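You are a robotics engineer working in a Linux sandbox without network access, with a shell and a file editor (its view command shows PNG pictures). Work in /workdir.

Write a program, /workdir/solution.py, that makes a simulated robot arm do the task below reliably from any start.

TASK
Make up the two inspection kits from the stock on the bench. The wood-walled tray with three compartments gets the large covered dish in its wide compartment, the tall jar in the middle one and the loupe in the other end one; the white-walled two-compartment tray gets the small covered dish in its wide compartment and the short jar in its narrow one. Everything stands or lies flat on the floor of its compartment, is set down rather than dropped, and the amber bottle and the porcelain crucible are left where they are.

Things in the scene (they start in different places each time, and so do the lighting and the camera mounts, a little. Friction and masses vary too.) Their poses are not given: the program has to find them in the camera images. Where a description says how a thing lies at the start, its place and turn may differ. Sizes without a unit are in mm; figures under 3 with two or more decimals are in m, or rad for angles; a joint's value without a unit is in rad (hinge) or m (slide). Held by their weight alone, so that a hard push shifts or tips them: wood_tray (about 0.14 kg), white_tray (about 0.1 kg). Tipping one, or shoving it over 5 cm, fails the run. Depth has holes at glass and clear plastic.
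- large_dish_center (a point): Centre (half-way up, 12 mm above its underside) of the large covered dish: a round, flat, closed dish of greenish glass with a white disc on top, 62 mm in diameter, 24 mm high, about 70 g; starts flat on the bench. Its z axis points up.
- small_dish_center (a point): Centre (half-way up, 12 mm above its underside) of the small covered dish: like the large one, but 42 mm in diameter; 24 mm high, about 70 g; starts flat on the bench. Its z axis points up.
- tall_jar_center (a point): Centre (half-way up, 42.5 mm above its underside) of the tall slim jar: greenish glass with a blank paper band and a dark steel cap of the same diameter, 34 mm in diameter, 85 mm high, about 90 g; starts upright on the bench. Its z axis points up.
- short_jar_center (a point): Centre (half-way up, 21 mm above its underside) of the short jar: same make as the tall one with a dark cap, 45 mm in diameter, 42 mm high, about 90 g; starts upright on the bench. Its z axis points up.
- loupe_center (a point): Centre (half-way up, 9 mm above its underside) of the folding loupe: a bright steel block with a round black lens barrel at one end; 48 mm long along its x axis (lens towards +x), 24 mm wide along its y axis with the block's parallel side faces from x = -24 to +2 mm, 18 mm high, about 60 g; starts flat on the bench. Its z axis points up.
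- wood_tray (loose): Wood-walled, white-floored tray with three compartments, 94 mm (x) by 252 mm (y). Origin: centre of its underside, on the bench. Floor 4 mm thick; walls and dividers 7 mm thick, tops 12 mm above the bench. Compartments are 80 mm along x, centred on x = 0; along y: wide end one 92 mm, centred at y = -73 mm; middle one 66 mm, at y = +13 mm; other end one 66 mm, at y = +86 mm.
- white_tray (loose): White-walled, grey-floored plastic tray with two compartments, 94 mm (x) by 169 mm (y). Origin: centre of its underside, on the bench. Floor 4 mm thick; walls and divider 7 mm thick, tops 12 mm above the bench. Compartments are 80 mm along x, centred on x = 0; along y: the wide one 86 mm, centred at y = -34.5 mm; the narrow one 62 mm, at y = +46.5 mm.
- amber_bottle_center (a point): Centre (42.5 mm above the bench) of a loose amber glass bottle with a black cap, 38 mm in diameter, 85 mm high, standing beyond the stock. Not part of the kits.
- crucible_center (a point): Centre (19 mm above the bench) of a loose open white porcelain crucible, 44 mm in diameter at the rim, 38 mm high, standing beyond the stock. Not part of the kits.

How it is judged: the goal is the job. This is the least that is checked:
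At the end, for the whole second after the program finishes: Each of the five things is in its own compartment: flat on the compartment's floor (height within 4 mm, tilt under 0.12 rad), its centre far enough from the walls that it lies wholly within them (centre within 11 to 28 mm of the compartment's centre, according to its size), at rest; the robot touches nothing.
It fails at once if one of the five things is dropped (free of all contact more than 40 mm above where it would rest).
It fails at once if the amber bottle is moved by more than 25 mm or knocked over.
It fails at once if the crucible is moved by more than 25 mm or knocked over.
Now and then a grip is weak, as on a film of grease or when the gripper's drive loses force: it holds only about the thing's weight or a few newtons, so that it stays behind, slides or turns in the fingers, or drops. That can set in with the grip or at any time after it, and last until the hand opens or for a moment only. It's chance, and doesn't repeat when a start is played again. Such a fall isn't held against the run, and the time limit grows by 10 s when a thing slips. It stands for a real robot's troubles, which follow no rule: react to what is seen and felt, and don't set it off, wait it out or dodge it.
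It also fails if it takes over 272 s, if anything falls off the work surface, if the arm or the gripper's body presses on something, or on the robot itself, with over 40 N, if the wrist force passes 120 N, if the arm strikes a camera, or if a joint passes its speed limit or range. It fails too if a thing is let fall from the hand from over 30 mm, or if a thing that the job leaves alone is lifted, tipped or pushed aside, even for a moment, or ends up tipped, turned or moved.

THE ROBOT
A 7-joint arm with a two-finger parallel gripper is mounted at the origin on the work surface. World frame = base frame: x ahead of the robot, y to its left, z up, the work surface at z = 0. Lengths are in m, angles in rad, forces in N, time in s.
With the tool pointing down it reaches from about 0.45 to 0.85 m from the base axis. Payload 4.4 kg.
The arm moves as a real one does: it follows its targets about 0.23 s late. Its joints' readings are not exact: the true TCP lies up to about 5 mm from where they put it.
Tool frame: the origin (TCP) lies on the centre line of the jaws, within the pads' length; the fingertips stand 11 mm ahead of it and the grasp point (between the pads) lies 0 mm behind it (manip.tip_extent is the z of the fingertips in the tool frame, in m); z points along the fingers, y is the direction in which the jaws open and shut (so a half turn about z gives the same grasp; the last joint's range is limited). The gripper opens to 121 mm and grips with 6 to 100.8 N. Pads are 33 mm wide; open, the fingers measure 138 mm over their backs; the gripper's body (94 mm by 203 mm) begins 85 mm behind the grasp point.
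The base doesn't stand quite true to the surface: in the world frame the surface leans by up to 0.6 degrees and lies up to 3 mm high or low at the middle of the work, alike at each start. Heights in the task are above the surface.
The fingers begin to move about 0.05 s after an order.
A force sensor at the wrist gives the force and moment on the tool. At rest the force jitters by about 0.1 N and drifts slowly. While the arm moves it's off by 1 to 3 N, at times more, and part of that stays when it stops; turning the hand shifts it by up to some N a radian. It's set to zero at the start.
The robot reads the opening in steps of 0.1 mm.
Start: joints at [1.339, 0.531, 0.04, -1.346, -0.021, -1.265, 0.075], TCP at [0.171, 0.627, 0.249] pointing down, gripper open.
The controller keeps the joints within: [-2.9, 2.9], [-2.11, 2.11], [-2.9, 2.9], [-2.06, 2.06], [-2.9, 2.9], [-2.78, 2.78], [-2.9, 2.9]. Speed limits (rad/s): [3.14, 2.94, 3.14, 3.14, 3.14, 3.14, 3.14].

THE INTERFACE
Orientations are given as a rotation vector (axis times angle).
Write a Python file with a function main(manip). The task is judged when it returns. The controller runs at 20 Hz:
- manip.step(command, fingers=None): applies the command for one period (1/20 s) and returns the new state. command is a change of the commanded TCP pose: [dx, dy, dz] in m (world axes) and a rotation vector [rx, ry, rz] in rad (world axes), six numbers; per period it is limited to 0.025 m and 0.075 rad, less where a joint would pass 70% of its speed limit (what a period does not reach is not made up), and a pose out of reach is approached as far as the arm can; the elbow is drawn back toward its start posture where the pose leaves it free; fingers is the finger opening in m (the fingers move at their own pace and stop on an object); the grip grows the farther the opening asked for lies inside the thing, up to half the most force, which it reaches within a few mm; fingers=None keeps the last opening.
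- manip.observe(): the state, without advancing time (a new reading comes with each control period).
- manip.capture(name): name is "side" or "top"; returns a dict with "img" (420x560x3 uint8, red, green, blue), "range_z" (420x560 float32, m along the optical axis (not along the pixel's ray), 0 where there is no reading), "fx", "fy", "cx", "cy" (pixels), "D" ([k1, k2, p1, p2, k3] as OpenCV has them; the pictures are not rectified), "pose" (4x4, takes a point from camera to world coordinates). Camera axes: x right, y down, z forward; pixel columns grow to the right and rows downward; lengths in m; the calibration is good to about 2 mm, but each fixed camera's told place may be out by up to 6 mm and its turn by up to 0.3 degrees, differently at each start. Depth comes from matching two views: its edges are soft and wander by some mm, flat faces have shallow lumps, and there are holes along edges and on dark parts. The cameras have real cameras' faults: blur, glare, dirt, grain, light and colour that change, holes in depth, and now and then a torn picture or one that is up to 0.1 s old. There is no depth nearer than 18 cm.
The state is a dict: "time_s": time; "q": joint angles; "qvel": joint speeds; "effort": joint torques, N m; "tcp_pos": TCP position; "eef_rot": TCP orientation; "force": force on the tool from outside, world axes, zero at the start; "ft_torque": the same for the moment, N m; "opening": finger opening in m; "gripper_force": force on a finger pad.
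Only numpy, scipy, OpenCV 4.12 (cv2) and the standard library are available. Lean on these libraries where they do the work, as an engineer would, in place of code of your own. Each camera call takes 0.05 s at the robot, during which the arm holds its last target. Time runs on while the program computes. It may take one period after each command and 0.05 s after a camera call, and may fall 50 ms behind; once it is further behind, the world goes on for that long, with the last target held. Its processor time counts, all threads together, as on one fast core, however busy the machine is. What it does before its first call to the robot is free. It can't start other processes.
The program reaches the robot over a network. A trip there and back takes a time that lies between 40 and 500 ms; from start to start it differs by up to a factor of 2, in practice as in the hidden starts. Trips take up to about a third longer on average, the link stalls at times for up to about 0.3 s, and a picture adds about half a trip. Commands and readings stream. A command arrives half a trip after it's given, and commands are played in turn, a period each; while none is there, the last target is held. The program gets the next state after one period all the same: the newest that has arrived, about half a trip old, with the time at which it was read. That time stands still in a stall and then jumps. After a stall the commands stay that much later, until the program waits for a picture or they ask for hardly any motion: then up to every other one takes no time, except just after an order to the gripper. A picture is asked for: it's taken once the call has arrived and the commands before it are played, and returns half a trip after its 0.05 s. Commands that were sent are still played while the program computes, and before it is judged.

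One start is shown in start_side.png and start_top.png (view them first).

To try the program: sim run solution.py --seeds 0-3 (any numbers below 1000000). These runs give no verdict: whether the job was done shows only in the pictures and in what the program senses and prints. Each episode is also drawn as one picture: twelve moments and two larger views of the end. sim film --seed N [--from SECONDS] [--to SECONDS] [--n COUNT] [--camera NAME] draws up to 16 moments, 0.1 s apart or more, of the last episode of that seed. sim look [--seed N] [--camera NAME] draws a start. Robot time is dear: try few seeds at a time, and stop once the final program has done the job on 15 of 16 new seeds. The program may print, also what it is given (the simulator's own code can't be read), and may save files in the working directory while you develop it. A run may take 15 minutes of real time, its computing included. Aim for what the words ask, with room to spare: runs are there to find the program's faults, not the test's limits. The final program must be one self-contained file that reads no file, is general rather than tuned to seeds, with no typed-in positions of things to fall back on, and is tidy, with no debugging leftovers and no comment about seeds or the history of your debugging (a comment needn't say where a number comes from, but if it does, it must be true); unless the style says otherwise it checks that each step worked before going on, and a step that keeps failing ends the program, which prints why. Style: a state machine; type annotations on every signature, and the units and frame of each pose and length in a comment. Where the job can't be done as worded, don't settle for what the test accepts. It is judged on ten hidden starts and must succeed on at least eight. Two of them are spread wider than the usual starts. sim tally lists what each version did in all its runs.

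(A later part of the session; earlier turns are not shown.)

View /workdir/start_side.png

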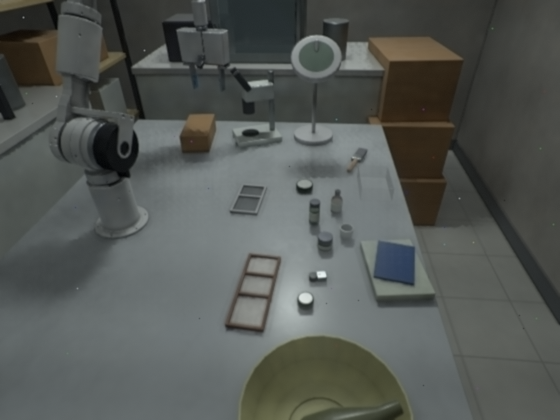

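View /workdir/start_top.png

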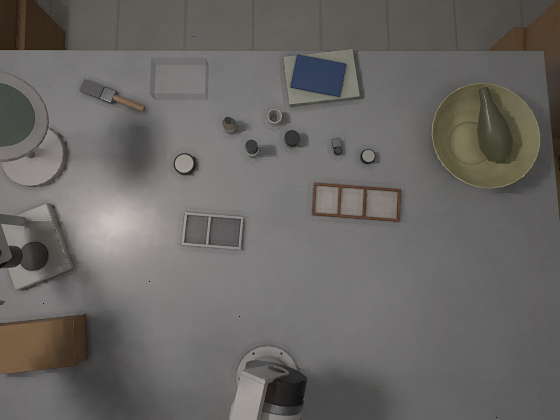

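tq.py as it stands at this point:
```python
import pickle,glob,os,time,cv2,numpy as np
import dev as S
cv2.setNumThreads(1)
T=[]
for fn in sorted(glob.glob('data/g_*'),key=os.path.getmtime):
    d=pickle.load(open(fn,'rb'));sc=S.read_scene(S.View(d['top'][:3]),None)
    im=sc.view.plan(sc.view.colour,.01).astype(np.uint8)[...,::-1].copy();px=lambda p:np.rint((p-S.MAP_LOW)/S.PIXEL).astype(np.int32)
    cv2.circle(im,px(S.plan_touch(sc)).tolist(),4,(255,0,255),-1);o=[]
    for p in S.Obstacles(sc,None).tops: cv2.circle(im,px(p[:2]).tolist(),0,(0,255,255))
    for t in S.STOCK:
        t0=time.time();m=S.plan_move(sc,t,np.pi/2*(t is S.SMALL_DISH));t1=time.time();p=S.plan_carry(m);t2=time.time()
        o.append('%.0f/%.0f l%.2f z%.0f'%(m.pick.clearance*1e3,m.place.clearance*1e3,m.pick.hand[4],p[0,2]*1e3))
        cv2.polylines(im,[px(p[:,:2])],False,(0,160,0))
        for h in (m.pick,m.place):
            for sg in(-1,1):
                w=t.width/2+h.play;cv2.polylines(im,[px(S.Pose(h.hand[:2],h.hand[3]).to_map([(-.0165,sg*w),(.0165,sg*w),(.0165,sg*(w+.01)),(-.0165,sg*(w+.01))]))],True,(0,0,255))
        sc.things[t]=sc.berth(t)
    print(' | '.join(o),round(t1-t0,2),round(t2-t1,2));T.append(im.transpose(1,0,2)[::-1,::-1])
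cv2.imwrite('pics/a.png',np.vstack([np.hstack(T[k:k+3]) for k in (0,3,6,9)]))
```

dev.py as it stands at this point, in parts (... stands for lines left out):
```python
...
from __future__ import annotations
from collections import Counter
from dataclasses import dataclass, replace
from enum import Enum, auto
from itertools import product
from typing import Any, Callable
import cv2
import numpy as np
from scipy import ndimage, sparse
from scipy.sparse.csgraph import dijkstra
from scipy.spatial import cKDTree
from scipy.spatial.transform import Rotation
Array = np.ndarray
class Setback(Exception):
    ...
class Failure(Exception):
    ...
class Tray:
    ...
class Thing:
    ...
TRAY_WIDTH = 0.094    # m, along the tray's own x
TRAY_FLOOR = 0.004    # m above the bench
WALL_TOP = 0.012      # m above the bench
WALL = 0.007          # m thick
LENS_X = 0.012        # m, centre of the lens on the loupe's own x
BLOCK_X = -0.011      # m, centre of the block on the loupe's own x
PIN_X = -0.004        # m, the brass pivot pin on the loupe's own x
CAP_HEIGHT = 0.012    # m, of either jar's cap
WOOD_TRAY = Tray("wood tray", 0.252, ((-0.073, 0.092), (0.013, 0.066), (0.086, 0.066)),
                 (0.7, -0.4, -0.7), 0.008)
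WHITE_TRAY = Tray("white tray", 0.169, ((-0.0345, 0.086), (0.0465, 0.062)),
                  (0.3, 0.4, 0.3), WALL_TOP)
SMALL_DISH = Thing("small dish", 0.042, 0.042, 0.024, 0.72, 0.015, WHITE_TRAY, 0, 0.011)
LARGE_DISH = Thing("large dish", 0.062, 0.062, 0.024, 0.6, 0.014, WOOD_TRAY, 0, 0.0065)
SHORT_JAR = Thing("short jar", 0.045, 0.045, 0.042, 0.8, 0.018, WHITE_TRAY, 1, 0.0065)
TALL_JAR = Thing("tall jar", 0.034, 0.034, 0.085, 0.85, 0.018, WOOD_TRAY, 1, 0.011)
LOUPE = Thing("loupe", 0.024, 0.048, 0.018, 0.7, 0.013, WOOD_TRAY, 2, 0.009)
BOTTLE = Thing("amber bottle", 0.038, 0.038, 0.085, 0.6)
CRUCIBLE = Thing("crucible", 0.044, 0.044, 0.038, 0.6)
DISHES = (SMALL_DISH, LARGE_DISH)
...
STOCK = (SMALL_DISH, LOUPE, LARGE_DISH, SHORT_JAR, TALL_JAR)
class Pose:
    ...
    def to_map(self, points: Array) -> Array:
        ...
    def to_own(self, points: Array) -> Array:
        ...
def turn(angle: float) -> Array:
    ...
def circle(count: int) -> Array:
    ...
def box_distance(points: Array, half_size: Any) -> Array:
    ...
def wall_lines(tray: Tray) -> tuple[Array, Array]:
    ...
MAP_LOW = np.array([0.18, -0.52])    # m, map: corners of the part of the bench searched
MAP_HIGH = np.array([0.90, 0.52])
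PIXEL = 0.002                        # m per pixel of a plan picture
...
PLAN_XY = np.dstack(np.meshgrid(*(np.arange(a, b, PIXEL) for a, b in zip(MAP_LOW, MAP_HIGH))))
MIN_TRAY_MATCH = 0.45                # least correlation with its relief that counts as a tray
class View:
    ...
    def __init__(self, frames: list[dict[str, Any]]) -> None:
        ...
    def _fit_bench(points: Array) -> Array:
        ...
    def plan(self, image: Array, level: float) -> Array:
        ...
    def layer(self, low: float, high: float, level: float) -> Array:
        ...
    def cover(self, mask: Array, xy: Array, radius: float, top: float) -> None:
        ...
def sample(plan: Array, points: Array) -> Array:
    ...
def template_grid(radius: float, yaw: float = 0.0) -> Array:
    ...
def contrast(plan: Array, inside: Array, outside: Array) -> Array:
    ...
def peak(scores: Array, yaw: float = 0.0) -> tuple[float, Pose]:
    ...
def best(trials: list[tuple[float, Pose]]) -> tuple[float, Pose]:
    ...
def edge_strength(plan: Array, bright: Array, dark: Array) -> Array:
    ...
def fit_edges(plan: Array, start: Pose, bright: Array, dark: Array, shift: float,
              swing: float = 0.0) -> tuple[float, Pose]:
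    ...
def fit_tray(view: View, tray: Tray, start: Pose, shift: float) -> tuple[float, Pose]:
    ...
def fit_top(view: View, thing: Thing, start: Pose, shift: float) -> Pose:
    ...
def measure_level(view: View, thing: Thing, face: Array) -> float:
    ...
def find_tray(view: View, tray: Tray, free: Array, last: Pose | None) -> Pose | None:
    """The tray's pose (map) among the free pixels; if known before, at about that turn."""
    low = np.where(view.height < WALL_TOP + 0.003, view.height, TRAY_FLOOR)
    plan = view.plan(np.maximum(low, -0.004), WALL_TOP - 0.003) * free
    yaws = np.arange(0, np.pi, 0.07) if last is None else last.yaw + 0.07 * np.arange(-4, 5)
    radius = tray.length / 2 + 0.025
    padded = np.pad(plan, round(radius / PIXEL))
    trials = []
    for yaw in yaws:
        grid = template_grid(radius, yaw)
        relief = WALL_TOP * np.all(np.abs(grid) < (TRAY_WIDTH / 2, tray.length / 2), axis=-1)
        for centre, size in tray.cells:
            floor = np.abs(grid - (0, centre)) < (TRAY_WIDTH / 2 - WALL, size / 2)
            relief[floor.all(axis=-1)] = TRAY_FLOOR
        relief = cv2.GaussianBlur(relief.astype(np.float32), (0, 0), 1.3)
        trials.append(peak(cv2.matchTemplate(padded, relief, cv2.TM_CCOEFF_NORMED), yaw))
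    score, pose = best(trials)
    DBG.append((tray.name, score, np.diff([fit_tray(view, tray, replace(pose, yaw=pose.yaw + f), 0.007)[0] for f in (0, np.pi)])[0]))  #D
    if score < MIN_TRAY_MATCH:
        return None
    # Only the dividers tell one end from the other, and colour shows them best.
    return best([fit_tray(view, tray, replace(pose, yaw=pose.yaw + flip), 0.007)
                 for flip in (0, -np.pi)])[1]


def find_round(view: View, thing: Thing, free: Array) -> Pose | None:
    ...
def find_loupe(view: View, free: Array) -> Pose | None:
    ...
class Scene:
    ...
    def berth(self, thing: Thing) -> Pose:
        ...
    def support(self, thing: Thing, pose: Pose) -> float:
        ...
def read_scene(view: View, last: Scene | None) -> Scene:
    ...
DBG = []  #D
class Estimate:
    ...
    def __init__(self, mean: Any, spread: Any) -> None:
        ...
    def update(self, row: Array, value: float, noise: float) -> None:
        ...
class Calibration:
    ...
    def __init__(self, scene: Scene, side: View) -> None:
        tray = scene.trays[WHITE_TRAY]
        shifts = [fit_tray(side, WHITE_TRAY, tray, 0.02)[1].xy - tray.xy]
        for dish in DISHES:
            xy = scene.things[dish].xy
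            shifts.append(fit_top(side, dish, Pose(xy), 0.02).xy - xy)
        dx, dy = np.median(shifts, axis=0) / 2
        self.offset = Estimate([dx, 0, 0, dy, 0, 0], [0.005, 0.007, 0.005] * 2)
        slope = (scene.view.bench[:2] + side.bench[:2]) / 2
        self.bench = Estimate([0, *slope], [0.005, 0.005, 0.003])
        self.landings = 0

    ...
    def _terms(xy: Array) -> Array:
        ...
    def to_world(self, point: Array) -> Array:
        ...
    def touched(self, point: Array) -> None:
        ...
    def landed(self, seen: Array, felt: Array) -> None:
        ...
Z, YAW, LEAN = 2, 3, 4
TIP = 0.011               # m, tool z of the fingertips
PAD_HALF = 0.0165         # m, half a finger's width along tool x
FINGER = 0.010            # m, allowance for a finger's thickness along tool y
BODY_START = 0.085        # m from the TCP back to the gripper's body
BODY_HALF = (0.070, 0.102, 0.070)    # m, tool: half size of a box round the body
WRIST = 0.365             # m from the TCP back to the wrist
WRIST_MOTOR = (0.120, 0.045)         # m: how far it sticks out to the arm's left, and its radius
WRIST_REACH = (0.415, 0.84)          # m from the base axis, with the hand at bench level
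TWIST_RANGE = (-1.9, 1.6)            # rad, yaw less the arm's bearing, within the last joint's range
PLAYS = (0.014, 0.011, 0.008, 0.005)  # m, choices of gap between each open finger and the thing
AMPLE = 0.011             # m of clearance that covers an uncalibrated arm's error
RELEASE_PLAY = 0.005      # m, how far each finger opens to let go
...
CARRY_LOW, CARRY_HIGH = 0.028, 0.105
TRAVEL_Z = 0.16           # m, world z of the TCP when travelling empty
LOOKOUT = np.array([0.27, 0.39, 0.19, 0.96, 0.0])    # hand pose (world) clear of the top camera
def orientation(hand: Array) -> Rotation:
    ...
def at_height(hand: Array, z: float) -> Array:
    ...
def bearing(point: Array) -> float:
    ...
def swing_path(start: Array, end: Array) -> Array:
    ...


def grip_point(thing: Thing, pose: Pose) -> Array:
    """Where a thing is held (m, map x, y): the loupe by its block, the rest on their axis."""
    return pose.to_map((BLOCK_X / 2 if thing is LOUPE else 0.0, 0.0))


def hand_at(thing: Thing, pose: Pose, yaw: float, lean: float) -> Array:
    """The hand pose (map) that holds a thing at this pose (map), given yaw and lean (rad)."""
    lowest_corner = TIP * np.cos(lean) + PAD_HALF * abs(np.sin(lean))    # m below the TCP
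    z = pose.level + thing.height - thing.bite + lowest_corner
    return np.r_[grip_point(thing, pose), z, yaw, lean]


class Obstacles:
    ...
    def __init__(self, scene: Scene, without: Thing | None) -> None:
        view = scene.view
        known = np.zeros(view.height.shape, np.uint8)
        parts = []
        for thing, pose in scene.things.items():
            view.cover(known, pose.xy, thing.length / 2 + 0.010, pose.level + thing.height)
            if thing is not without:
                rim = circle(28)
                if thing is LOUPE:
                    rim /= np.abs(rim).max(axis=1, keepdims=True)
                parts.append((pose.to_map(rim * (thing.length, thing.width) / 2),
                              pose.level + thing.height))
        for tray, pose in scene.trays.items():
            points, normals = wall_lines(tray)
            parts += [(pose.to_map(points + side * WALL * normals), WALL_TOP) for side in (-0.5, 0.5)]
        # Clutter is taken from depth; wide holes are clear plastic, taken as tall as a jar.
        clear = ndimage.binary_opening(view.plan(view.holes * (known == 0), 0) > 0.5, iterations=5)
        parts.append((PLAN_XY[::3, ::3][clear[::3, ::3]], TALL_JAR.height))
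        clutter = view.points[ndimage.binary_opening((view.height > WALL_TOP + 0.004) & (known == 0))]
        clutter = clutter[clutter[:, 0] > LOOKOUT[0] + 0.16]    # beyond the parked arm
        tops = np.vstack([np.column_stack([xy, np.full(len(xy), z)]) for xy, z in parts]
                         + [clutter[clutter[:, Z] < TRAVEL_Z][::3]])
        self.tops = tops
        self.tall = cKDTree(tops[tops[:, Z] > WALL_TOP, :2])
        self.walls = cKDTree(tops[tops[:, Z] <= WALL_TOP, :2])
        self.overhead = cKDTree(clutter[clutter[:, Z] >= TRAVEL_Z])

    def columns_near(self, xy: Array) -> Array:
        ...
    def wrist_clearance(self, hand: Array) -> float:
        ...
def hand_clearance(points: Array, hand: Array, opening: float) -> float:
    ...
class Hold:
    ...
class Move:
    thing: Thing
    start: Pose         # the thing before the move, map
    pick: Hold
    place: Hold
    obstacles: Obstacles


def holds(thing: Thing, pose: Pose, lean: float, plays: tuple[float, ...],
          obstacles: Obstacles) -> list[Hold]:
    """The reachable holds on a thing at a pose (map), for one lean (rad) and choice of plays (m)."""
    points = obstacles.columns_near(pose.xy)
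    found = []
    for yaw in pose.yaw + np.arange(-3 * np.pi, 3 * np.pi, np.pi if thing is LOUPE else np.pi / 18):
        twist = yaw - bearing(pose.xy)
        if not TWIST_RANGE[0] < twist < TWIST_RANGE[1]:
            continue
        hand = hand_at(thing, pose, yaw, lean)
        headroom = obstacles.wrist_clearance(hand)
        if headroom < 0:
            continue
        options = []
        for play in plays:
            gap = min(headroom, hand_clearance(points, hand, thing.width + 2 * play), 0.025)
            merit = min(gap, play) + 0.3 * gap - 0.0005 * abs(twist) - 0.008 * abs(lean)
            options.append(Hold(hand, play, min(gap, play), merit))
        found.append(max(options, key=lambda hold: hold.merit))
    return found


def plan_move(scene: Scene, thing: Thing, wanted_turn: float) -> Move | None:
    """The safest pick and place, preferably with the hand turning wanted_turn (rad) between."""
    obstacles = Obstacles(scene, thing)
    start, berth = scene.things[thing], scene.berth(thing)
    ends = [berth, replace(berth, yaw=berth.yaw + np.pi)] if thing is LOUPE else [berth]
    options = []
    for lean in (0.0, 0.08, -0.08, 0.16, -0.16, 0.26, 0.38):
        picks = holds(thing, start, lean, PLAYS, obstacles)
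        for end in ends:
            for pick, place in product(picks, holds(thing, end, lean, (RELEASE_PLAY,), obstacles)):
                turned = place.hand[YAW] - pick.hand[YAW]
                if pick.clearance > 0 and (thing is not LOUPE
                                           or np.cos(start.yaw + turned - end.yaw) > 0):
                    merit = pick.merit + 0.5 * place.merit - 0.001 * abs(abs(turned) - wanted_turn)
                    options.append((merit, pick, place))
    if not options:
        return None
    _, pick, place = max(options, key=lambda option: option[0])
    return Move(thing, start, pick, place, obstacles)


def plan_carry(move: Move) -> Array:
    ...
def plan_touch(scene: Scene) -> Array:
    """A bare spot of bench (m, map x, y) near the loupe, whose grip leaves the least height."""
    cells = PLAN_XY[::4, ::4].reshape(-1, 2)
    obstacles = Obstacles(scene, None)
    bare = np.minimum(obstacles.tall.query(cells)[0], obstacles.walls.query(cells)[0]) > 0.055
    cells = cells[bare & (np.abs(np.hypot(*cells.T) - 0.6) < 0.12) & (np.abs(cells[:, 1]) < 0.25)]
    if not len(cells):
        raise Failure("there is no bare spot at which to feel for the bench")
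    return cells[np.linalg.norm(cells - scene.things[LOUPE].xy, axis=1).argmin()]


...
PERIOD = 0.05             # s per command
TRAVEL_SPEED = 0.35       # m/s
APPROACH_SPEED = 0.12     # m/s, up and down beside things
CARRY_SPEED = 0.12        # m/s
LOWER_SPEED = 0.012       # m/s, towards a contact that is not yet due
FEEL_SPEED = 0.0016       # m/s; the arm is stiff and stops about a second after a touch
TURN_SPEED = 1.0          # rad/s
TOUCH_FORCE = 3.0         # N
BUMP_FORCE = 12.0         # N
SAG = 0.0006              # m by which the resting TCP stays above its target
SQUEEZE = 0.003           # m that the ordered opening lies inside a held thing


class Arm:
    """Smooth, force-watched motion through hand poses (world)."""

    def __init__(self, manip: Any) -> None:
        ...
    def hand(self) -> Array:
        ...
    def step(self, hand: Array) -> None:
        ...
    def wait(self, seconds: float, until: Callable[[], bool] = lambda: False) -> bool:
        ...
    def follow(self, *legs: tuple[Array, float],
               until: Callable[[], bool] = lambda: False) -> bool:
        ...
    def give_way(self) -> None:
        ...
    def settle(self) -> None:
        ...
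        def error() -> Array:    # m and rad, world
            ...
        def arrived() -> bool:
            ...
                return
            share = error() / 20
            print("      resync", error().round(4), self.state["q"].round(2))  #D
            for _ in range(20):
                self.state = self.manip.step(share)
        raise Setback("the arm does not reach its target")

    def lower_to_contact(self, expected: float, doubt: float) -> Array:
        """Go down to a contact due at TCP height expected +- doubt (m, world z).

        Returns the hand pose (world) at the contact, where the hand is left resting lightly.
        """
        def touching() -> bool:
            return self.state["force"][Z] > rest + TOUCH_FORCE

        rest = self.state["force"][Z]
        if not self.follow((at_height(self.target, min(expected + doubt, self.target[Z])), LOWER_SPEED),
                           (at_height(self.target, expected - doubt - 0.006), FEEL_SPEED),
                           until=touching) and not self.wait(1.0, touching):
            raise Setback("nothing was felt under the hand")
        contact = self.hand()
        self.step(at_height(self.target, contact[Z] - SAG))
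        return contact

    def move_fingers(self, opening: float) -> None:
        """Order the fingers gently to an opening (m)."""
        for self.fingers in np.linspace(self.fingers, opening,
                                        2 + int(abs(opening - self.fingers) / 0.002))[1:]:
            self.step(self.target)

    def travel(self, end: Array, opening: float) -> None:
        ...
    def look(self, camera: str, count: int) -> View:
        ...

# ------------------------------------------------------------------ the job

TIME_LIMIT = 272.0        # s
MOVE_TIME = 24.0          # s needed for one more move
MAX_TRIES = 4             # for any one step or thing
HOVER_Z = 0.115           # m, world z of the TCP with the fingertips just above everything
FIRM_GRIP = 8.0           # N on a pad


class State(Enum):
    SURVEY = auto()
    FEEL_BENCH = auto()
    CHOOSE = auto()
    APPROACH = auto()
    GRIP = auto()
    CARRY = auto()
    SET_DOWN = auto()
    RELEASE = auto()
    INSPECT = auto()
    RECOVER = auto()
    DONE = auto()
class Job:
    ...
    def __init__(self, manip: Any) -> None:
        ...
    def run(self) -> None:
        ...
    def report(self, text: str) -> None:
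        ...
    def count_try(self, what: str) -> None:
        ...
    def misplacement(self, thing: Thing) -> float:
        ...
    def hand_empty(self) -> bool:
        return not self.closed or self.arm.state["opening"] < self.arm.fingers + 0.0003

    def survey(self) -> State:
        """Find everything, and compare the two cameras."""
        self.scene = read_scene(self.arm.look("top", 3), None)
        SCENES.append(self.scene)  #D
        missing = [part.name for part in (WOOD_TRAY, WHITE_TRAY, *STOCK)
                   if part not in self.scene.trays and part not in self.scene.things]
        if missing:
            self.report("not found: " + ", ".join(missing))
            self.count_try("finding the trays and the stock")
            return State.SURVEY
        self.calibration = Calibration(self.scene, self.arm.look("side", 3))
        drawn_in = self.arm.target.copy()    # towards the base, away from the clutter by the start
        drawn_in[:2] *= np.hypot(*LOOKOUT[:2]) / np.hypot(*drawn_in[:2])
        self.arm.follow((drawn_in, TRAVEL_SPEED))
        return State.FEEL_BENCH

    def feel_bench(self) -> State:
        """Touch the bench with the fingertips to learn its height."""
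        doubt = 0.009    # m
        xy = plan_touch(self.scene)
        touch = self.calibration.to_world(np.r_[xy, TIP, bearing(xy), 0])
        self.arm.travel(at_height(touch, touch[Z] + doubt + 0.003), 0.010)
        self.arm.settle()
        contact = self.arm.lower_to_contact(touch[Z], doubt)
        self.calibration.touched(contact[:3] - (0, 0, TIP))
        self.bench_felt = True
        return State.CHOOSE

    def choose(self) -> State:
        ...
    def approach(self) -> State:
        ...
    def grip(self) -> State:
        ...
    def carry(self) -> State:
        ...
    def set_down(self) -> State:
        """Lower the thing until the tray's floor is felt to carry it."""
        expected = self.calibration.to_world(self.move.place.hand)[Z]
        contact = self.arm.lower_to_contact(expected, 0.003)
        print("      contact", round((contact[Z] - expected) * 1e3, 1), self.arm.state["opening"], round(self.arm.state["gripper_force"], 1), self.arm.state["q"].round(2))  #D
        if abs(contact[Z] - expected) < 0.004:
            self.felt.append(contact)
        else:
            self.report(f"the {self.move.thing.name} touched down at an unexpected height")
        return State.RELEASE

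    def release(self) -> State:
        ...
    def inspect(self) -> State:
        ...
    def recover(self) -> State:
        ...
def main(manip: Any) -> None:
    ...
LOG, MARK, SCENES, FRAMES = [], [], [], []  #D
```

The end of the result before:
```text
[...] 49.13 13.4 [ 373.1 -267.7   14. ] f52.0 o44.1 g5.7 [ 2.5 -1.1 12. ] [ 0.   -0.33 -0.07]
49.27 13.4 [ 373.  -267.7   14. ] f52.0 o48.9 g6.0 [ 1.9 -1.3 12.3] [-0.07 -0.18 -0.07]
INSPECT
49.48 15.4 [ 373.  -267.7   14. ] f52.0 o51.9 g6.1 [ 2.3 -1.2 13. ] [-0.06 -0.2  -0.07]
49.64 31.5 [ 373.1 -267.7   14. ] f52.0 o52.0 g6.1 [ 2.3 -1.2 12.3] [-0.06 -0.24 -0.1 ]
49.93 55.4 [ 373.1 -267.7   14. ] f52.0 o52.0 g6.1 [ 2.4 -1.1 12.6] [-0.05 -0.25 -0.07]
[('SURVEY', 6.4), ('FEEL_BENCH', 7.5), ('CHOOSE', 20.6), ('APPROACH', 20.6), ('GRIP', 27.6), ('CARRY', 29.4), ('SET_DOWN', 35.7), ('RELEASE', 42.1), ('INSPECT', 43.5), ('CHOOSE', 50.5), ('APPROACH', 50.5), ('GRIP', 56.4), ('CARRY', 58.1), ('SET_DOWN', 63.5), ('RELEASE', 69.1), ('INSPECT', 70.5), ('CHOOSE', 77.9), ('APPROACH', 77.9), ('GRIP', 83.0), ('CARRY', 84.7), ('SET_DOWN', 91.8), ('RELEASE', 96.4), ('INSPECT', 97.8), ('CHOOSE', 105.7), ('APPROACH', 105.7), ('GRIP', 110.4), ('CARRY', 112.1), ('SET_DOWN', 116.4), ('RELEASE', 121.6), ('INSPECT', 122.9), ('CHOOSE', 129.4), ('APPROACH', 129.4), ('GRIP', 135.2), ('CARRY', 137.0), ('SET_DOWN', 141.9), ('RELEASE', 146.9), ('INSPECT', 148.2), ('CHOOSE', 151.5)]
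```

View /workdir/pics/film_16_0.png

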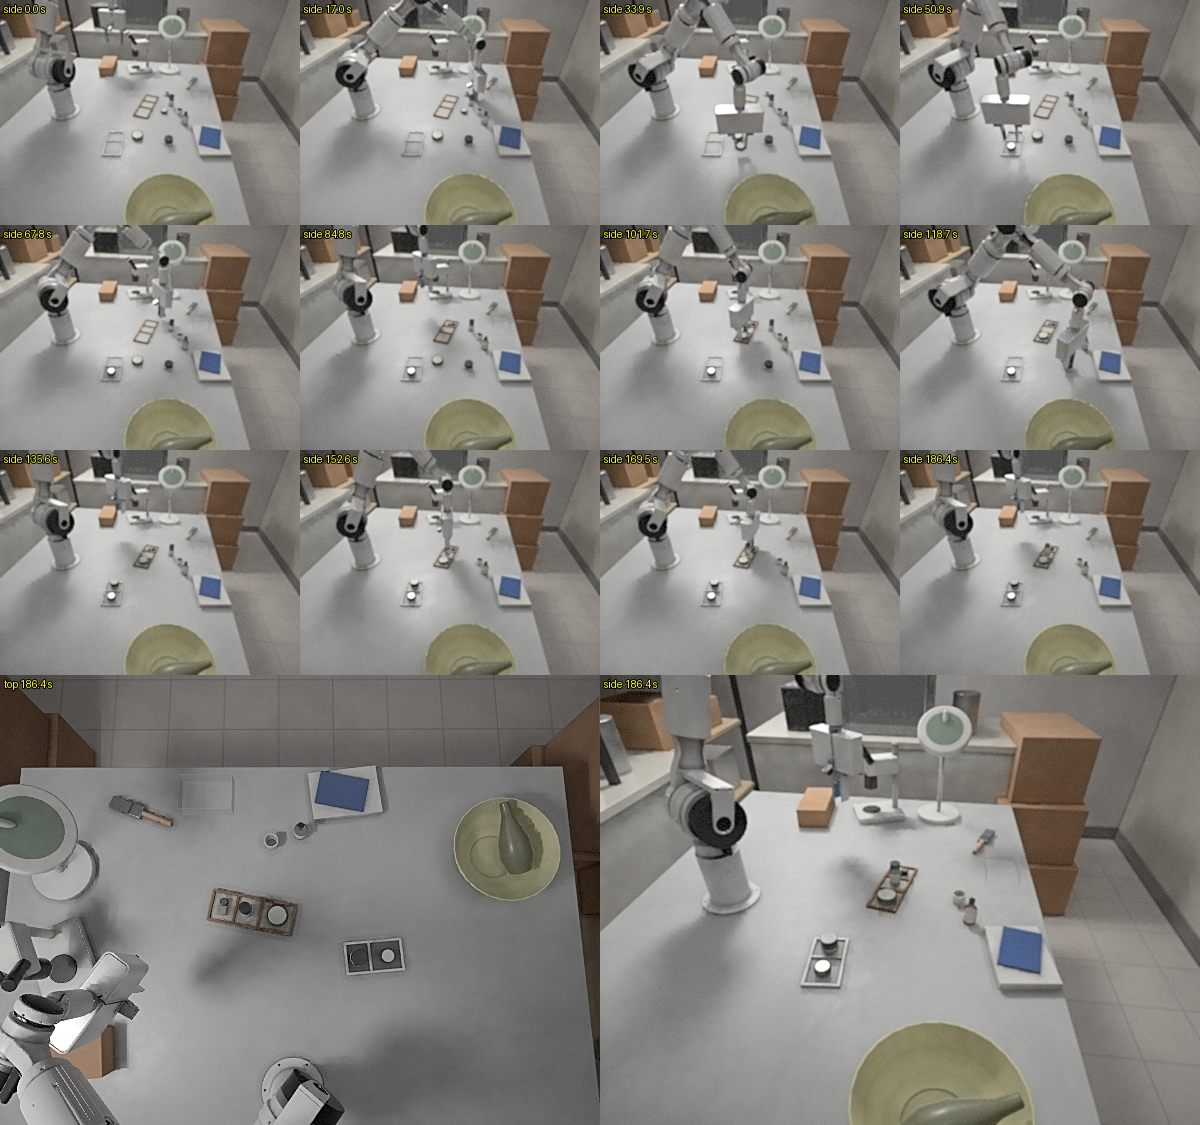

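```bash
cd /workdir; cat > ed.py <<'E'
class Ed:
    def __init__(s,f='/workdir/dev.py'): s.f=f; s.s=open(f).read()
    def r(s,a,b): assert s.s.count(a)==1,(s.s.count(a),a); s.s=s.s.replace(a,b)
    def between(s,a,b,new): i=s.s.index(a); j=s.s.index(b,i); s.s=s.s[:i]+new+s.s[j:]
    def save(s): open(s.f,'w').write(s.s)
E
python3 - <<'E'
from ed import Ed
e=Ed()
e.between("    def lower_to_contact","    def move_fingers",'''    def lower_to_contact(self, expected: float, doubt: float) -> Array | None:
        """Go down to a contact due at TCP height expected +- doubt (m, world z).

        Returns the hand pose (world) at which the hand is left resting, or None if nothing is felt.
        """
        forces = []    # N, world z

        def touching() -> bool:
            forces.append(self.state["force"][Z])
            rest = np.median(forces[:15])
            due = self.state["tcp_pos"][Z] < expected + doubt
            return (forces[-1] > rest + TOUCH_FORCE
                    or due and np.median(forces[-5:]) > rest + SOFT_TOUCH_FORCE)

        near = at_height(self.target, min(expected + doubt, self.target[Z]))
        beyond = at_height(self.target, expected - doubt - 0.003)
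        if not (self.follow((near, LOWER_SPEED), (beyond, FEEL_SPEED), until=touching)
                or self.wait(1.0, touching)):
            return None
        contact = self.hand()
        self.step(at_height(self.target, contact[Z] - SAG))
        print("      touch", np.round(np.array(forces[-6:]) - np.median(forces[:15]), 1), "pre", np.round(ndimage.median_filter(forces, 5)[-30:-6].max() - np.median(forces[:15]), 2))  #D
        return contact

''')
e.r("BUMP_FORCE =","SOFT_TOUCH_FORCE = 1.0    # N, if it lasts: a weakly held thing slides before it pushes harder\nBUMP_FORCE =")
e.r("SQUEEZE = 0.003           # m that the ordered opening lies inside a held thing",
    "SQUEEZE = 0.0012          # m ordered inside a thing: firm, yet it slides if pressed down hard")
e.r('''self.arm.state["opening"] < self.arm.fingers + 0.0003''','''self.arm.state["gripper_force"] < NO_GRIP''')
e.r("FIRM_GRIP = 8.0           # N on a pad\n","FIRM_GRIP = 8.0           # N on a pad\nNO_GRIP = 0.3             # N on a pad\n")
e.r('''        self.calibration.touched(''','''        if contact is None:
            raise Setback("the bench was not felt")
        self.calibration.touched(''')
e.r('round((contact[Z] - expected) * 1e3, 1)','contact is not None and round((contact[Z] - expected) * 1e3, 1)')
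e.r("if abs(contact[Z] - expected) < 0.004:","if contact is not None and abs(contact[Z] - expected) < 0.004:")
e.r("touched down at an unexpected height","was not felt to land where expected")
e.r("for flip in (0, -np.pi)])[1]","for flip in ((0,) if last else (0, -np.pi))])[1]")
e.r('''        clutter = clutter[clutter[:, 0] > LOOKOUT[0] + 0.16]    # beyond the parked arm
''','''        parked_arm = (clutter[:, 0] < LOOKOUT[0] + 0.16) & (clutter[:, Z] > 0.1)
        clutter = clutter[~parked_arm]
''')
e.r('''        for dish in DISHES:
            xy = scene.things[dish].xy
            shifts.append(fit_top(side, dish, Pose(xy), 0.02).xy - xy)
''','''        shifts += [fit_top(side, thing, pose, 0.02).xy - pose.xy
                   for thing, pose in scene.things.items() if thing in DISHES]
''')
e.r('''    return cells[np.linalg.norm(cells - scene.things[LOUPE].xy, axis=1).argmin()]''','''    aim = scene.things.get(LOUPE, scene.berth(LOUPE)).xy
    return cells[np.linalg.norm(cells - aim, axis=1).argmin()]''')
e.between("        missing = [part","        self.calibration = Cal",'''        if len(self.scene.trays) < 2:
            self.count_try("finding both trays")
            return State.SURVEY
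''')
e.r('"""Find everything, and compare the two cameras."""','"""Find the trays and whatever stock is in view, and compare the two cameras."""')
e.r('''def hand_at(thing: Thing, pose: Pose, yaw: float, lean: float) -> Array:
    """The hand pose (map) that holds a thing at this pose (map), given yaw and lean (rad)."""''','''def hand_at(thing: Thing, pose: Pose, yaw: float, lean: float, bite: float) -> Array:
    """The hand pose (map) holding a thing at a pose (map), given yaw, lean (rad) and bite (m)."""''')
e.r("thing.height - thing.bite +","thing.height - bite +")
e.r('''lean: float, plays: tuple[float, ...],
          obstacles: Obstacles) -> list[Hold]:
    """The reachable holds on a thing at a pose (map), for one lean (rad) and choice of plays (m)."""''','''lean: float, bite: float, plays: tuple[float, ...],
          obstacles: Obstacles) -> list[Hold]:
    """Reachable holds on a thing at a pose (map), for a lean (rad), bite (m) and plays (m)."""''')
e.r("hand_at(thing, pose, yaw, lean)","hand_at(thing, pose, yaw, lean, bite)")
e.r("0.3 * gap - 0.0005 * abs(twist) - 0.008 * abs(lean)","0.3 * gap + bite - 0.0005 * abs(twist) - 0.012 * abs(lean)")
e.between("    for lean in (0.0,","                turned =",'''    for lean, bite in product(LEANS, (thing.bite, thing.bite - 0.005)):
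        picks = holds(thing, start, lean, bite, PLAYS, obstacles)
        for end in ends:
            places = holds(thing, end, lean, bite, (RELEASE_PLAY,), obstacles)
            for pick, place in product(picks, places):
''')
e.r("PLAYS = (","LEANS = (0.0, 0.08, -0.08, 0.16, -0.16, 0.26, 0.38)    # rad, choices\nPLAYS = (")
e.save()
E
python3 tq.py; sim run dev.py --seeds 2-5 > o.txt; grep -v "update\|wood tr 0\|cal \[" o.txt
```

```text
14/5 l0.00 z48 | 14/5 l0.00 z44 | 14/5 l0.00 z49 | 14/5 l0.00 z63 | 14/5 l0.00 z106 0.14 0.03
14/5 l0.00 z48 | 14/5 l0.00 z44 | 14/5 l0.00 z49 | 14/5 l0.00 z63 | 14/5 l0.00 z106 0.13 0.03
14/5 l0.00 z48 | 14/5 l0.08 z45 | 14/5 l0.00 z49 | 14/5 l0.00 z63 | 14/5 l0.08 z107 0.11 0.03
14/5 l0.00 z48 | 14/5 l0.00 z44 | 14/5 l0.00 z49 | 14/5 l0.08 z64 | 14/5 l0.00 z106 0.18 0.03
14/5 l0.00 z48 | 14/5 l0.00 z44 | 14/5 l0.00 z49 | 14/5 l0.00 z63 | 14/5 l0.00 z106 0.14 0.03
14/5 l0.00 z48 | 14/5 l0.08 z45 | 14/5 l-0.16 z51 | 14/5 l0.00 z63 | 14/5 l0.00 z106 0.15 0.03
14/5 l0.00 z48 | 14/5 l0.00 z44 | 14/5 l0.00 z49 | 14/5 l0.08 z64 | 14/5 l0.00 z183 0.12 0.03
14/5 l0.00 z48 | 14/5 l0.00 z44 | 14/5 l0.00 z49 | 14/5 l0.00 z140 | 14/5 l0.00 z106 0.16 0.03
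14/5 l0.00 z48 | 14/5 l0.00 z44 | 14/5 l0.00 z49 | 14/5 l0.00 z63 | 14/5 l0.00 z106 0.12 0.03
14/5 l0.00 z48 | 14/5 l-0.08 z45 | 14/5 l0.00 z49 | 14/5 l0.00 z63 | 14/5 l0.00 z106 0.15 0.03
14/5 l0.00 z48 | 14/5 l0.00 z44 | 14/5 l0.00 z49 | 14/5 l0.00 z63 | 14/5 l0.00 z106 0.15 0.03
14/5 l0.00 z48 | 14/5 l0.00 z44 | 14/5 l0.00 z49 | 14/5 l0.08 z64 | 14/5 l0.00 z106 0.14 0.03
seed 2: ran (167.62 s, 9.21 s of it while the program computed)
  peaks (forces smoothed over 0.04 s; joint_speed as a share of its limit): {'wrist_N': 24.49, 'joint_speed': 0.33}
  printed:
          touch [-0.3 -0.4 -0.4  2.2  2.9  3.3] pre 0.09
    [ 19.9 s] moving the small dish
          ([0.563, 0.045, 0.02, 1.396, 0.0], 0.014, 0.014) ([0.48, -0.222, 0.024, -0.18, 0.0], 0.005, 0.005)
          grip 0.04182 4.4 [-0.1 -0.1 -0.4]
    [ 28.4 s] GRIP: no sound grip on the small dish
    [ 35.4 s] moving the small dish
          ([0.568, 0.044, 0.02, 1.396, 0.0], 0.014, 0.014) ([0.48, -0.222, 0.024, -0.18, 0.0], 0.005, 0.005)
          grip 0.041412 26.0 [-0.1  0.1  0. ]
          carry z 0.046 25
          touch [0.1 0.2 0.  0.2 2.8 5. ] pre 0.24
          contact 0.3 0.041412 26.0 [-0.23  0.65 -0.19 -1.87  0.19 -0.63 -0.35]
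          off [3.3 0.5] 4.0
    [ 62.3 s] moving the loupe
          ([0.673, 0.089, 0.016, 1.384, 0.0], 0.014, 0.014) ([0.423, 0.284, 0.02, -0.163, 0.0], 0.005, 0.005)
          grip 0.023766 40.8 [-0.2 -0.1 -0.3]
          carry z 0.042 40
          touch [-0.1 -0.2 -0.1 -0.1  1.4  3.3] pre 0.01
          contact 0.1 0.023766 40.8 [ 0.83  0.65 -0.22 -1.92  0.23 -0.6   0.62]
          off [4.8 0.9] 4.0
    [ 89.2 s] moving the large dish
          ([0.567, 0.201, 0.021, 0.349, 0.0], 0.014, 0.014) ([0.402, 0.127, 0.025, 0.361, 0.0], 0.005, 0.005)
          grip 0.061404 27.0 [ 0.  -0.3 -0.1]
          carry z 0.046 18
          touch [0.  0.1 0.3 0.  0.6 5.4] pre 0.42
          contact -0.4 0.061404 27.0 [ 0.81  0.68 -0.59 -2.05  0.67 -0.6  -0.6 ]
          off [0.7 0.1] 4.0
    [113.3 s] moving the short jar
          ([0.505, -0.026, 0.035, -0.175, 0.0], 0.014, 0.014) ([0.495, -0.142, 0.039, -0.18, 0.0], 0.005, 0.005)
          grip 0.044472 27.9 [-0.2 -0.1 -1.5]
          carry z 0.061 14
          touch [ 0.3 -0.  -0.2  0.1  0.3  4.2] pre 0.2
          contact 0.1 0.044472 27.9 [-0.02  0.62 -0.26 -1.9   0.25 -0.65 -0.25]
          off [-0.1 -2.6] 4.0
    [137.4 s] moving the tall jar
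          ([0.629, -0.247, 0.078, -0.349, 0.0], 0.014, 0.014) ([0.416, 0.212, 0.082, -0.337, 0.0], 0.005, 0.005)
          grip 0.033456 26.6 [ 0.1 -0.3  0.3]
          carry z 0.104 43
          touch [-0.1 -0.1 -0.2  0.2  2.7  3.6] pre 0.24
          contact 0.2 0.033456 26.6 [ 0.66  0.46 -0.13 -2.02  0.09 -0.67  0.82]
          off [ 0.2 -3.7] 4.0
    [164.8 s] both kits are made up; mm off centre: small dish 3.4, loupe 4.8, large dish 0.5, short jar 2.6, tall jar 3.7
    data/r_3379377.pkl moved [('amber bottle', 2.0), ('crucible', 2.0), ('wood tray', 0.3), ('white tray', 0.0)]
seed 3: ran (147.0 s, 8.18 s of it while the program computed)
  peaks (forces smoothed over 0.04 s; joint_speed as a share of its limit): {'wrist_N': 17.1, 'joint_speed': 0.45}
  printed:
          touch [0.2 0.1 0.1 1.4 2.3 2.8] pre 0.36
    [ 19.0 s] moving the small dish
          ([0.552, -0.074, 0.02, -0.175, 0.0], 0.014, 0.014) ([0.359, 0.235, 0.024, 1.434, 0.0], 0.005, 0.005)
          grip 0.041412 25.5 [ 0.3 -0.1  0.1]
          carry z 0.047 27
          touch [0.3 0.  0.1 0.1 1.7 3.8] pre 0.4
          contact 0.6 0.041412 25.5 [ 0.98  0.63 -0.44 -2.05  0.49 -0.56 -1.25]
          off [ 4.8 -7.2] 4.0
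    [ 42.2 s] moving the loupe
          ([0.712, -0.071, 0.016, 0.649, 0.0], 0.014, 0.014) ([0.44, -0.145, 0.02, 0.034, 0.0], 0.005, 0.005)
          grip 0.023766 41.3 [ 0.1 -0.   0.4]
          carry z 0.042 24
          touch [0.2 0.2 0.2 0.1 0.4 4.7] pre 0.2
          contact -1.2 0.023766 41.3 [-0.06  0.59 -0.23 -2.04  0.26 -0.53 -0.51]
          off [ 2.  -1.8] 4.0
    [ 68.2 s] moving the large dish
          ([0.603, -0.371, 0.021, -0.524, 0.0], 0.014, 0.014) ([0.451, -0.303, 0.025, -0.49, 0.0], 0.005, 0.005)
          grip 0.061404 26.5 [0.1 0.1 0.3]
          carry z 0.049 17
          touch [0.1 0.3 0.1 0.3 0.4 3.1] pre 0.36
          contact 0.2 0.061404 26.5 [-0.47  0.63 -0.06 -1.88  0.06 -0.64 -0.08]
          off [-0.8 -1.3] 4.0
    [ 93.8 s] moving the short jar
          ([0.673, 0.145, 0.035, 0.175, 0.0], 0.014, 0.014) ([0.37, 0.316, 0.039, 0.213, 0.0], 0.005, 0.005)
          grip 0.044472 27.9 [-0.2  0.4  2.2]
          carry z 0.06 30
          touch [-0.2 -0.3  0.2 -0.1 -0.3  3.5] pre 0.16
          contact 0.3 0.044472 27.9 [ 0.87  0.56 -0.1  -2.    0.09 -0.59  0.5 ]
          off [ 3.9 -1.6] 4.0
    [118.3 s] moving the tall jar
          ([0.514, 0.241, 0.078, 0.349, 0.0], 0.014, 0.014) ([0.448, -0.217, 0.082, 0.383, 0.0], 0.005, 0.005)
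          grip 0.033456 26.5 [ 0.1  0.2 -0.3]
          carry z 0.103 50
          touch [ 0.1 -0.3  0.   0.4  2.8  3.4] pre 0.13
          contact -0.9 0.033456 26.5 [-0.29  0.49 -0.09 -1.94  0.07 -0.71 -0.81]
          off [1.7 3. ] 4.0
    [144.3 s] both kits are made up; mm off centre: small dish 8.4, loupe 2.7, large dish 1.5, short jar 4.0, tall jar 3.4
    data/r_3509712.pkl moved [('amber bottle', 0.0), ('crucible', 2.0), ('wood tray', 0.3), ('white tray', 0.0)]
seed 4: ran (187.68 s, 10.3 s of it while the program computed)
  peaks (forces smoothed over 0.04 s; joint_speed as a share of its limit): {'wrist_N': 26.17, 'joint_speed': 0.46}
  printed:
          touch [-0.1  0.1  0.5  2.   2.3  2.5] pre 0.12
    [ 19.1 s] moving the small dish
          ([0.565, -0.111, 0.02, -1.745, 0.0], 0.014, 0.014) ([0.395, -0.165, 0.024, -0.134, 0.0], 0.005, 0.005)
          grip 0.041412 25.7 [0.4 0.7 0.6]
          carry z 0.046 17
          touch [-0.2 -0.5 -0.3 -0.3  0.6  4.1] pre 0.02
          contact -0.9 0.041412 25.7 [ 0.01  0.63 -0.45 -2.05  0.5  -0.56 -0.66]
          off [-12.   -4.6] 4.0
    [ 45.2 s] moving the small dish
          ([0.383, -0.168, 0.029, -0.349, 0.0], 0.014, 0.014) ([0.395, -0.165, 0.029, -0.309, 0.0], 0.005, 0.005)
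          grip 0.04131 20.8 [0.3 0.2 0. ]
          carry z 0.052 3
          touch [0.1 0.2 0.4 0.3 0.4 3.4] pre 0.28
          contact 0.1 0.04131 20.8 [ 0.08  0.67 -0.54 -2.02  0.59 -0.61 -0.55]
          off [0.2 0.5] 4.0
    [ 67.6 s] moving the loupe
          ([0.661, 0.179, 0.016, 0.299, 0.0], 0.014, 0.014) ([0.367, 0.335, 0.02, -0.173, 0.0], 0.005, 0.005)
          grip 0.023766 40.0 [0.1 0.7 0.2]
          carry z 0.041 25
          touch [ 0.  -0.4 -0.1 -0.1  0.1  3.3] pre 0.29
          contact -0.4 0.023766 40.0 [ 0.92  0.62 -0.15 -1.95  0.16 -0.58  0.83]
          off [3.7 0.4] 4.0
    [ 92.8 s] moving the large dish
          ([0.588, -0.211, 0.022, 0.175, 0.08], 0.014, 0.014) ([0.345, 0.177, 0.026, 0.176, 0.08], 0.005, 0.005)
          grip 0.061914 3.0 [0.2 0.5 0.1]
    [101.5 s] GRIP: no sound grip on the large dish
    [108.9 s] moving the large dish
          ([0.588, -0.211, 0.022, 0.175, 0.08], 0.014, 0.014) ([0.345, 0.177, 0.026, 0.176, 0.08], 0.005, 0.005)
          grip 0.061404 26.2 [0.1 0.3 0.1]
          carry z 0.048 34
          touch [ 0.4 -0.   0.   0.4  1.6  4.4] pre 0.22
          contact -0.9 0.061404 26.2 [ 0.91  0.66 -0.53 -2.05  0.57 -0.66 -0.19]
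          off [3.4 0.5] 4.0
    [136.3 s] moving the short jar
          ([0.556, 0.114, 0.035, 0.698, 0.0], 0.014, 0.014) ([0.406, -0.085, 0.039, 0.739, 0.0], 0.005, 0.005)
          grip 0.044472 27.9 [-0.1  0.5  0.2]
          carry z 0.061 23
          touch [ 0.3 -0.1 -0.1 -0.1 -0.1  3.5] pre 0.17
          contact -0.4 0.044472 27.9 [ 0.26  0.62 -0.52 -2.05  0.54 -0.6  -1.37]
          off [3.3 0.1] 4.0
    [160.9 s] moving the tall jar
          ([0.715, -0.03, 0.078, 0.698, 0.0], 0.014, 0.014) ([0.36, 0.262, 0.082, 0.7, 0.0], 0.005, 0.005)
          grip 0.033456 26.5 [0.1 0.1 0. ]
          carry z 0.104 39
          touch [-0.2  0.  -0.3 -0.4  2.8  4. ] pre 0.15
          contact 0.4 0.033456 26.5 [ 0.86  0.45 -0.19 -2.04  0.14 -0.66 -0.12]
          off [0.2 0.9] 4.0
    [185.1 s] both kits are made up; mm off centre: small dish 0.7, loupe 3.7, large dish 3.5, short jar 3.3, tall jar 0.9
    data/r_3275567.pkl moved [('amber bottle', 0.0), ('crucible', 0.0), ('wood tray', 0.3), ('white tray', 0.3)]
seed 5: ran (172.97 s, 9.47 s of it while the program computed)
  peaks (forces smoothed over 0.04 s; joint_speed as a share of its limit): {'wrist_N': 18.37, 'joint_speed': 0.29}
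  printed:
          touch [-0.2 -0.1 -0.2  1.6  2.4  3.3] pre -0.11
    [ 19.1 s] moving the small dish
          ([0.695, -0.151, 0.02, -1.047, 0.0], 0.014, 0.014) ([0.39, 0.237, 0.024, 0.511, 0.0], 0.005, 0.005)
          grip 0.041412 26.1 [ 0.6 -0.6  0.6]
          carry z 0.046 35
          touch [ 0.2 -0.  -0.3  0.1  1.2  4.2] pre -0.04
          contact -1.2 0.041412 26.2 [ 0.8   0.58 -0.23 -2.05  0.26 -0.53 -0.13]
          off [-0.3 -5.4] 4.0
    [ 45.3 s] moving the loupe
          ([0.659, -0.001, 0.017, -0.699, 0.08], 0.014, 0.014) ([0.404, -0.066, 0.021, -0.09, 0.08], 0.005, 0.005)
          grip 0.023766 40.2 [ 0.3 -0.7  0.2]
          carry z 0.043 24
          touch [0.2 0.2 0.3 0.2 0.2 3.5] pre 0.3
          contact -0.1 0.023766 40.2 [ 0.23  0.64 -0.42 -2.05  0.43 -0.62 -0.4 ]
          off [-2.8  0.2] 4.0
    [ 70.0 s] moving the large dish
          ([0.607, 0.375, 0.023, 0.524, -0.16], 0.014, 0.014) ([0.395, -0.225, 0.027, 0.433, -0.16], 0.005, 0.005)
          grip 0.061404 24.1 [-0.  -0.1 -0.2]
          carry z 0.049 63
          touch [-0.   0.2 -0.1  0.2 -0.   3.4] pre 0.18
          contact 0.5 0.061404 24.1 [-0.26  0.6  -0.41 -2.05  0.74 -0.56 -1.67]
          off [-1.9  2.5] 4.0
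    [ 97.4 s] moving the short jar
          ([0.558, -0.3, 0.035, -0.349, 0.0], 0.014, 0.014) ([0.405, 0.316, 0.039, -0.362, 0.0], 0.005, 0.005)
          grip 0.044472 27.9 [ 0.6 -0.1 -0. ]
          carry z 0.062 59
          touch [ 0.2 -0.1  0.   1.2  1.2  2. ] pre 0.01
          contact 0.1 0.044472 27.9 [ 0.81  0.59 -0.09 -1.93  0.08 -0.63  1.03]
          off [ 6.4 -2. ] 4.0
    [126.1 s] moving the short jar
          ([0.411, 0.313, 0.039, 0.698, 0.0], 0.014, 0.014) ([0.405, 0.316, 0.039, 0.685, 0.0], 0.005, 0.005)
          grip 0.044676 11.3 [ 0.3  0.1 -0.5]
          carry z 0.06 2
          touch [0.3 0.2 0.3 1.6 1.9 2. ] pre 0.29
          contact 0.0 0.044676 11.1 [ 0.8   0.59 -0.08 -1.93  0.08 -0.63 -0.01]
          off [ 0.5 -1.6] 4.0
    [146.0 s] moving the tall jar
          ([0.666, 0.068, 0.078, -0.0, 0.0], 0.014, 0.014) ([0.403, -0.14, 0.082, -0.09, 0.0], 0.005, 0.005)
          grip 0.033456 26.5 [ 0.4 -0.1  0.1]
          carry z 0.104 31
          touch [-0.2  0.1  0.   0.   0.1  4.3] pre 0.22
          contact 0.3 0.033456 26.5 [ 0.04  0.48 -0.37 -2.05  0.27 -0.66 -0.42]
          off [-0.1  1. ] 4.0
    [170.2 s] both kits are made up; mm off centre: small dish 5.4, loupe 2.8, large dish 3.2, short jar 1.7, tall jar 1.0
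    data/r_3364025.pkl moved [('amber bottle', 0.0), ('crucible', 0.0), ('wood tray', 0.3), ('white tray', 0.0)]
seed 2 drawn, picture: /workdir/pics/film_20_2.png
seed 3 drawn, picture: /workdir/pics/film_20_3.png
seed 4 drawn, picture: /workdir/pics/film_20_4.png
seed 5 drawn, picture: /workdir/pics/film_20_5.png
4 run
```

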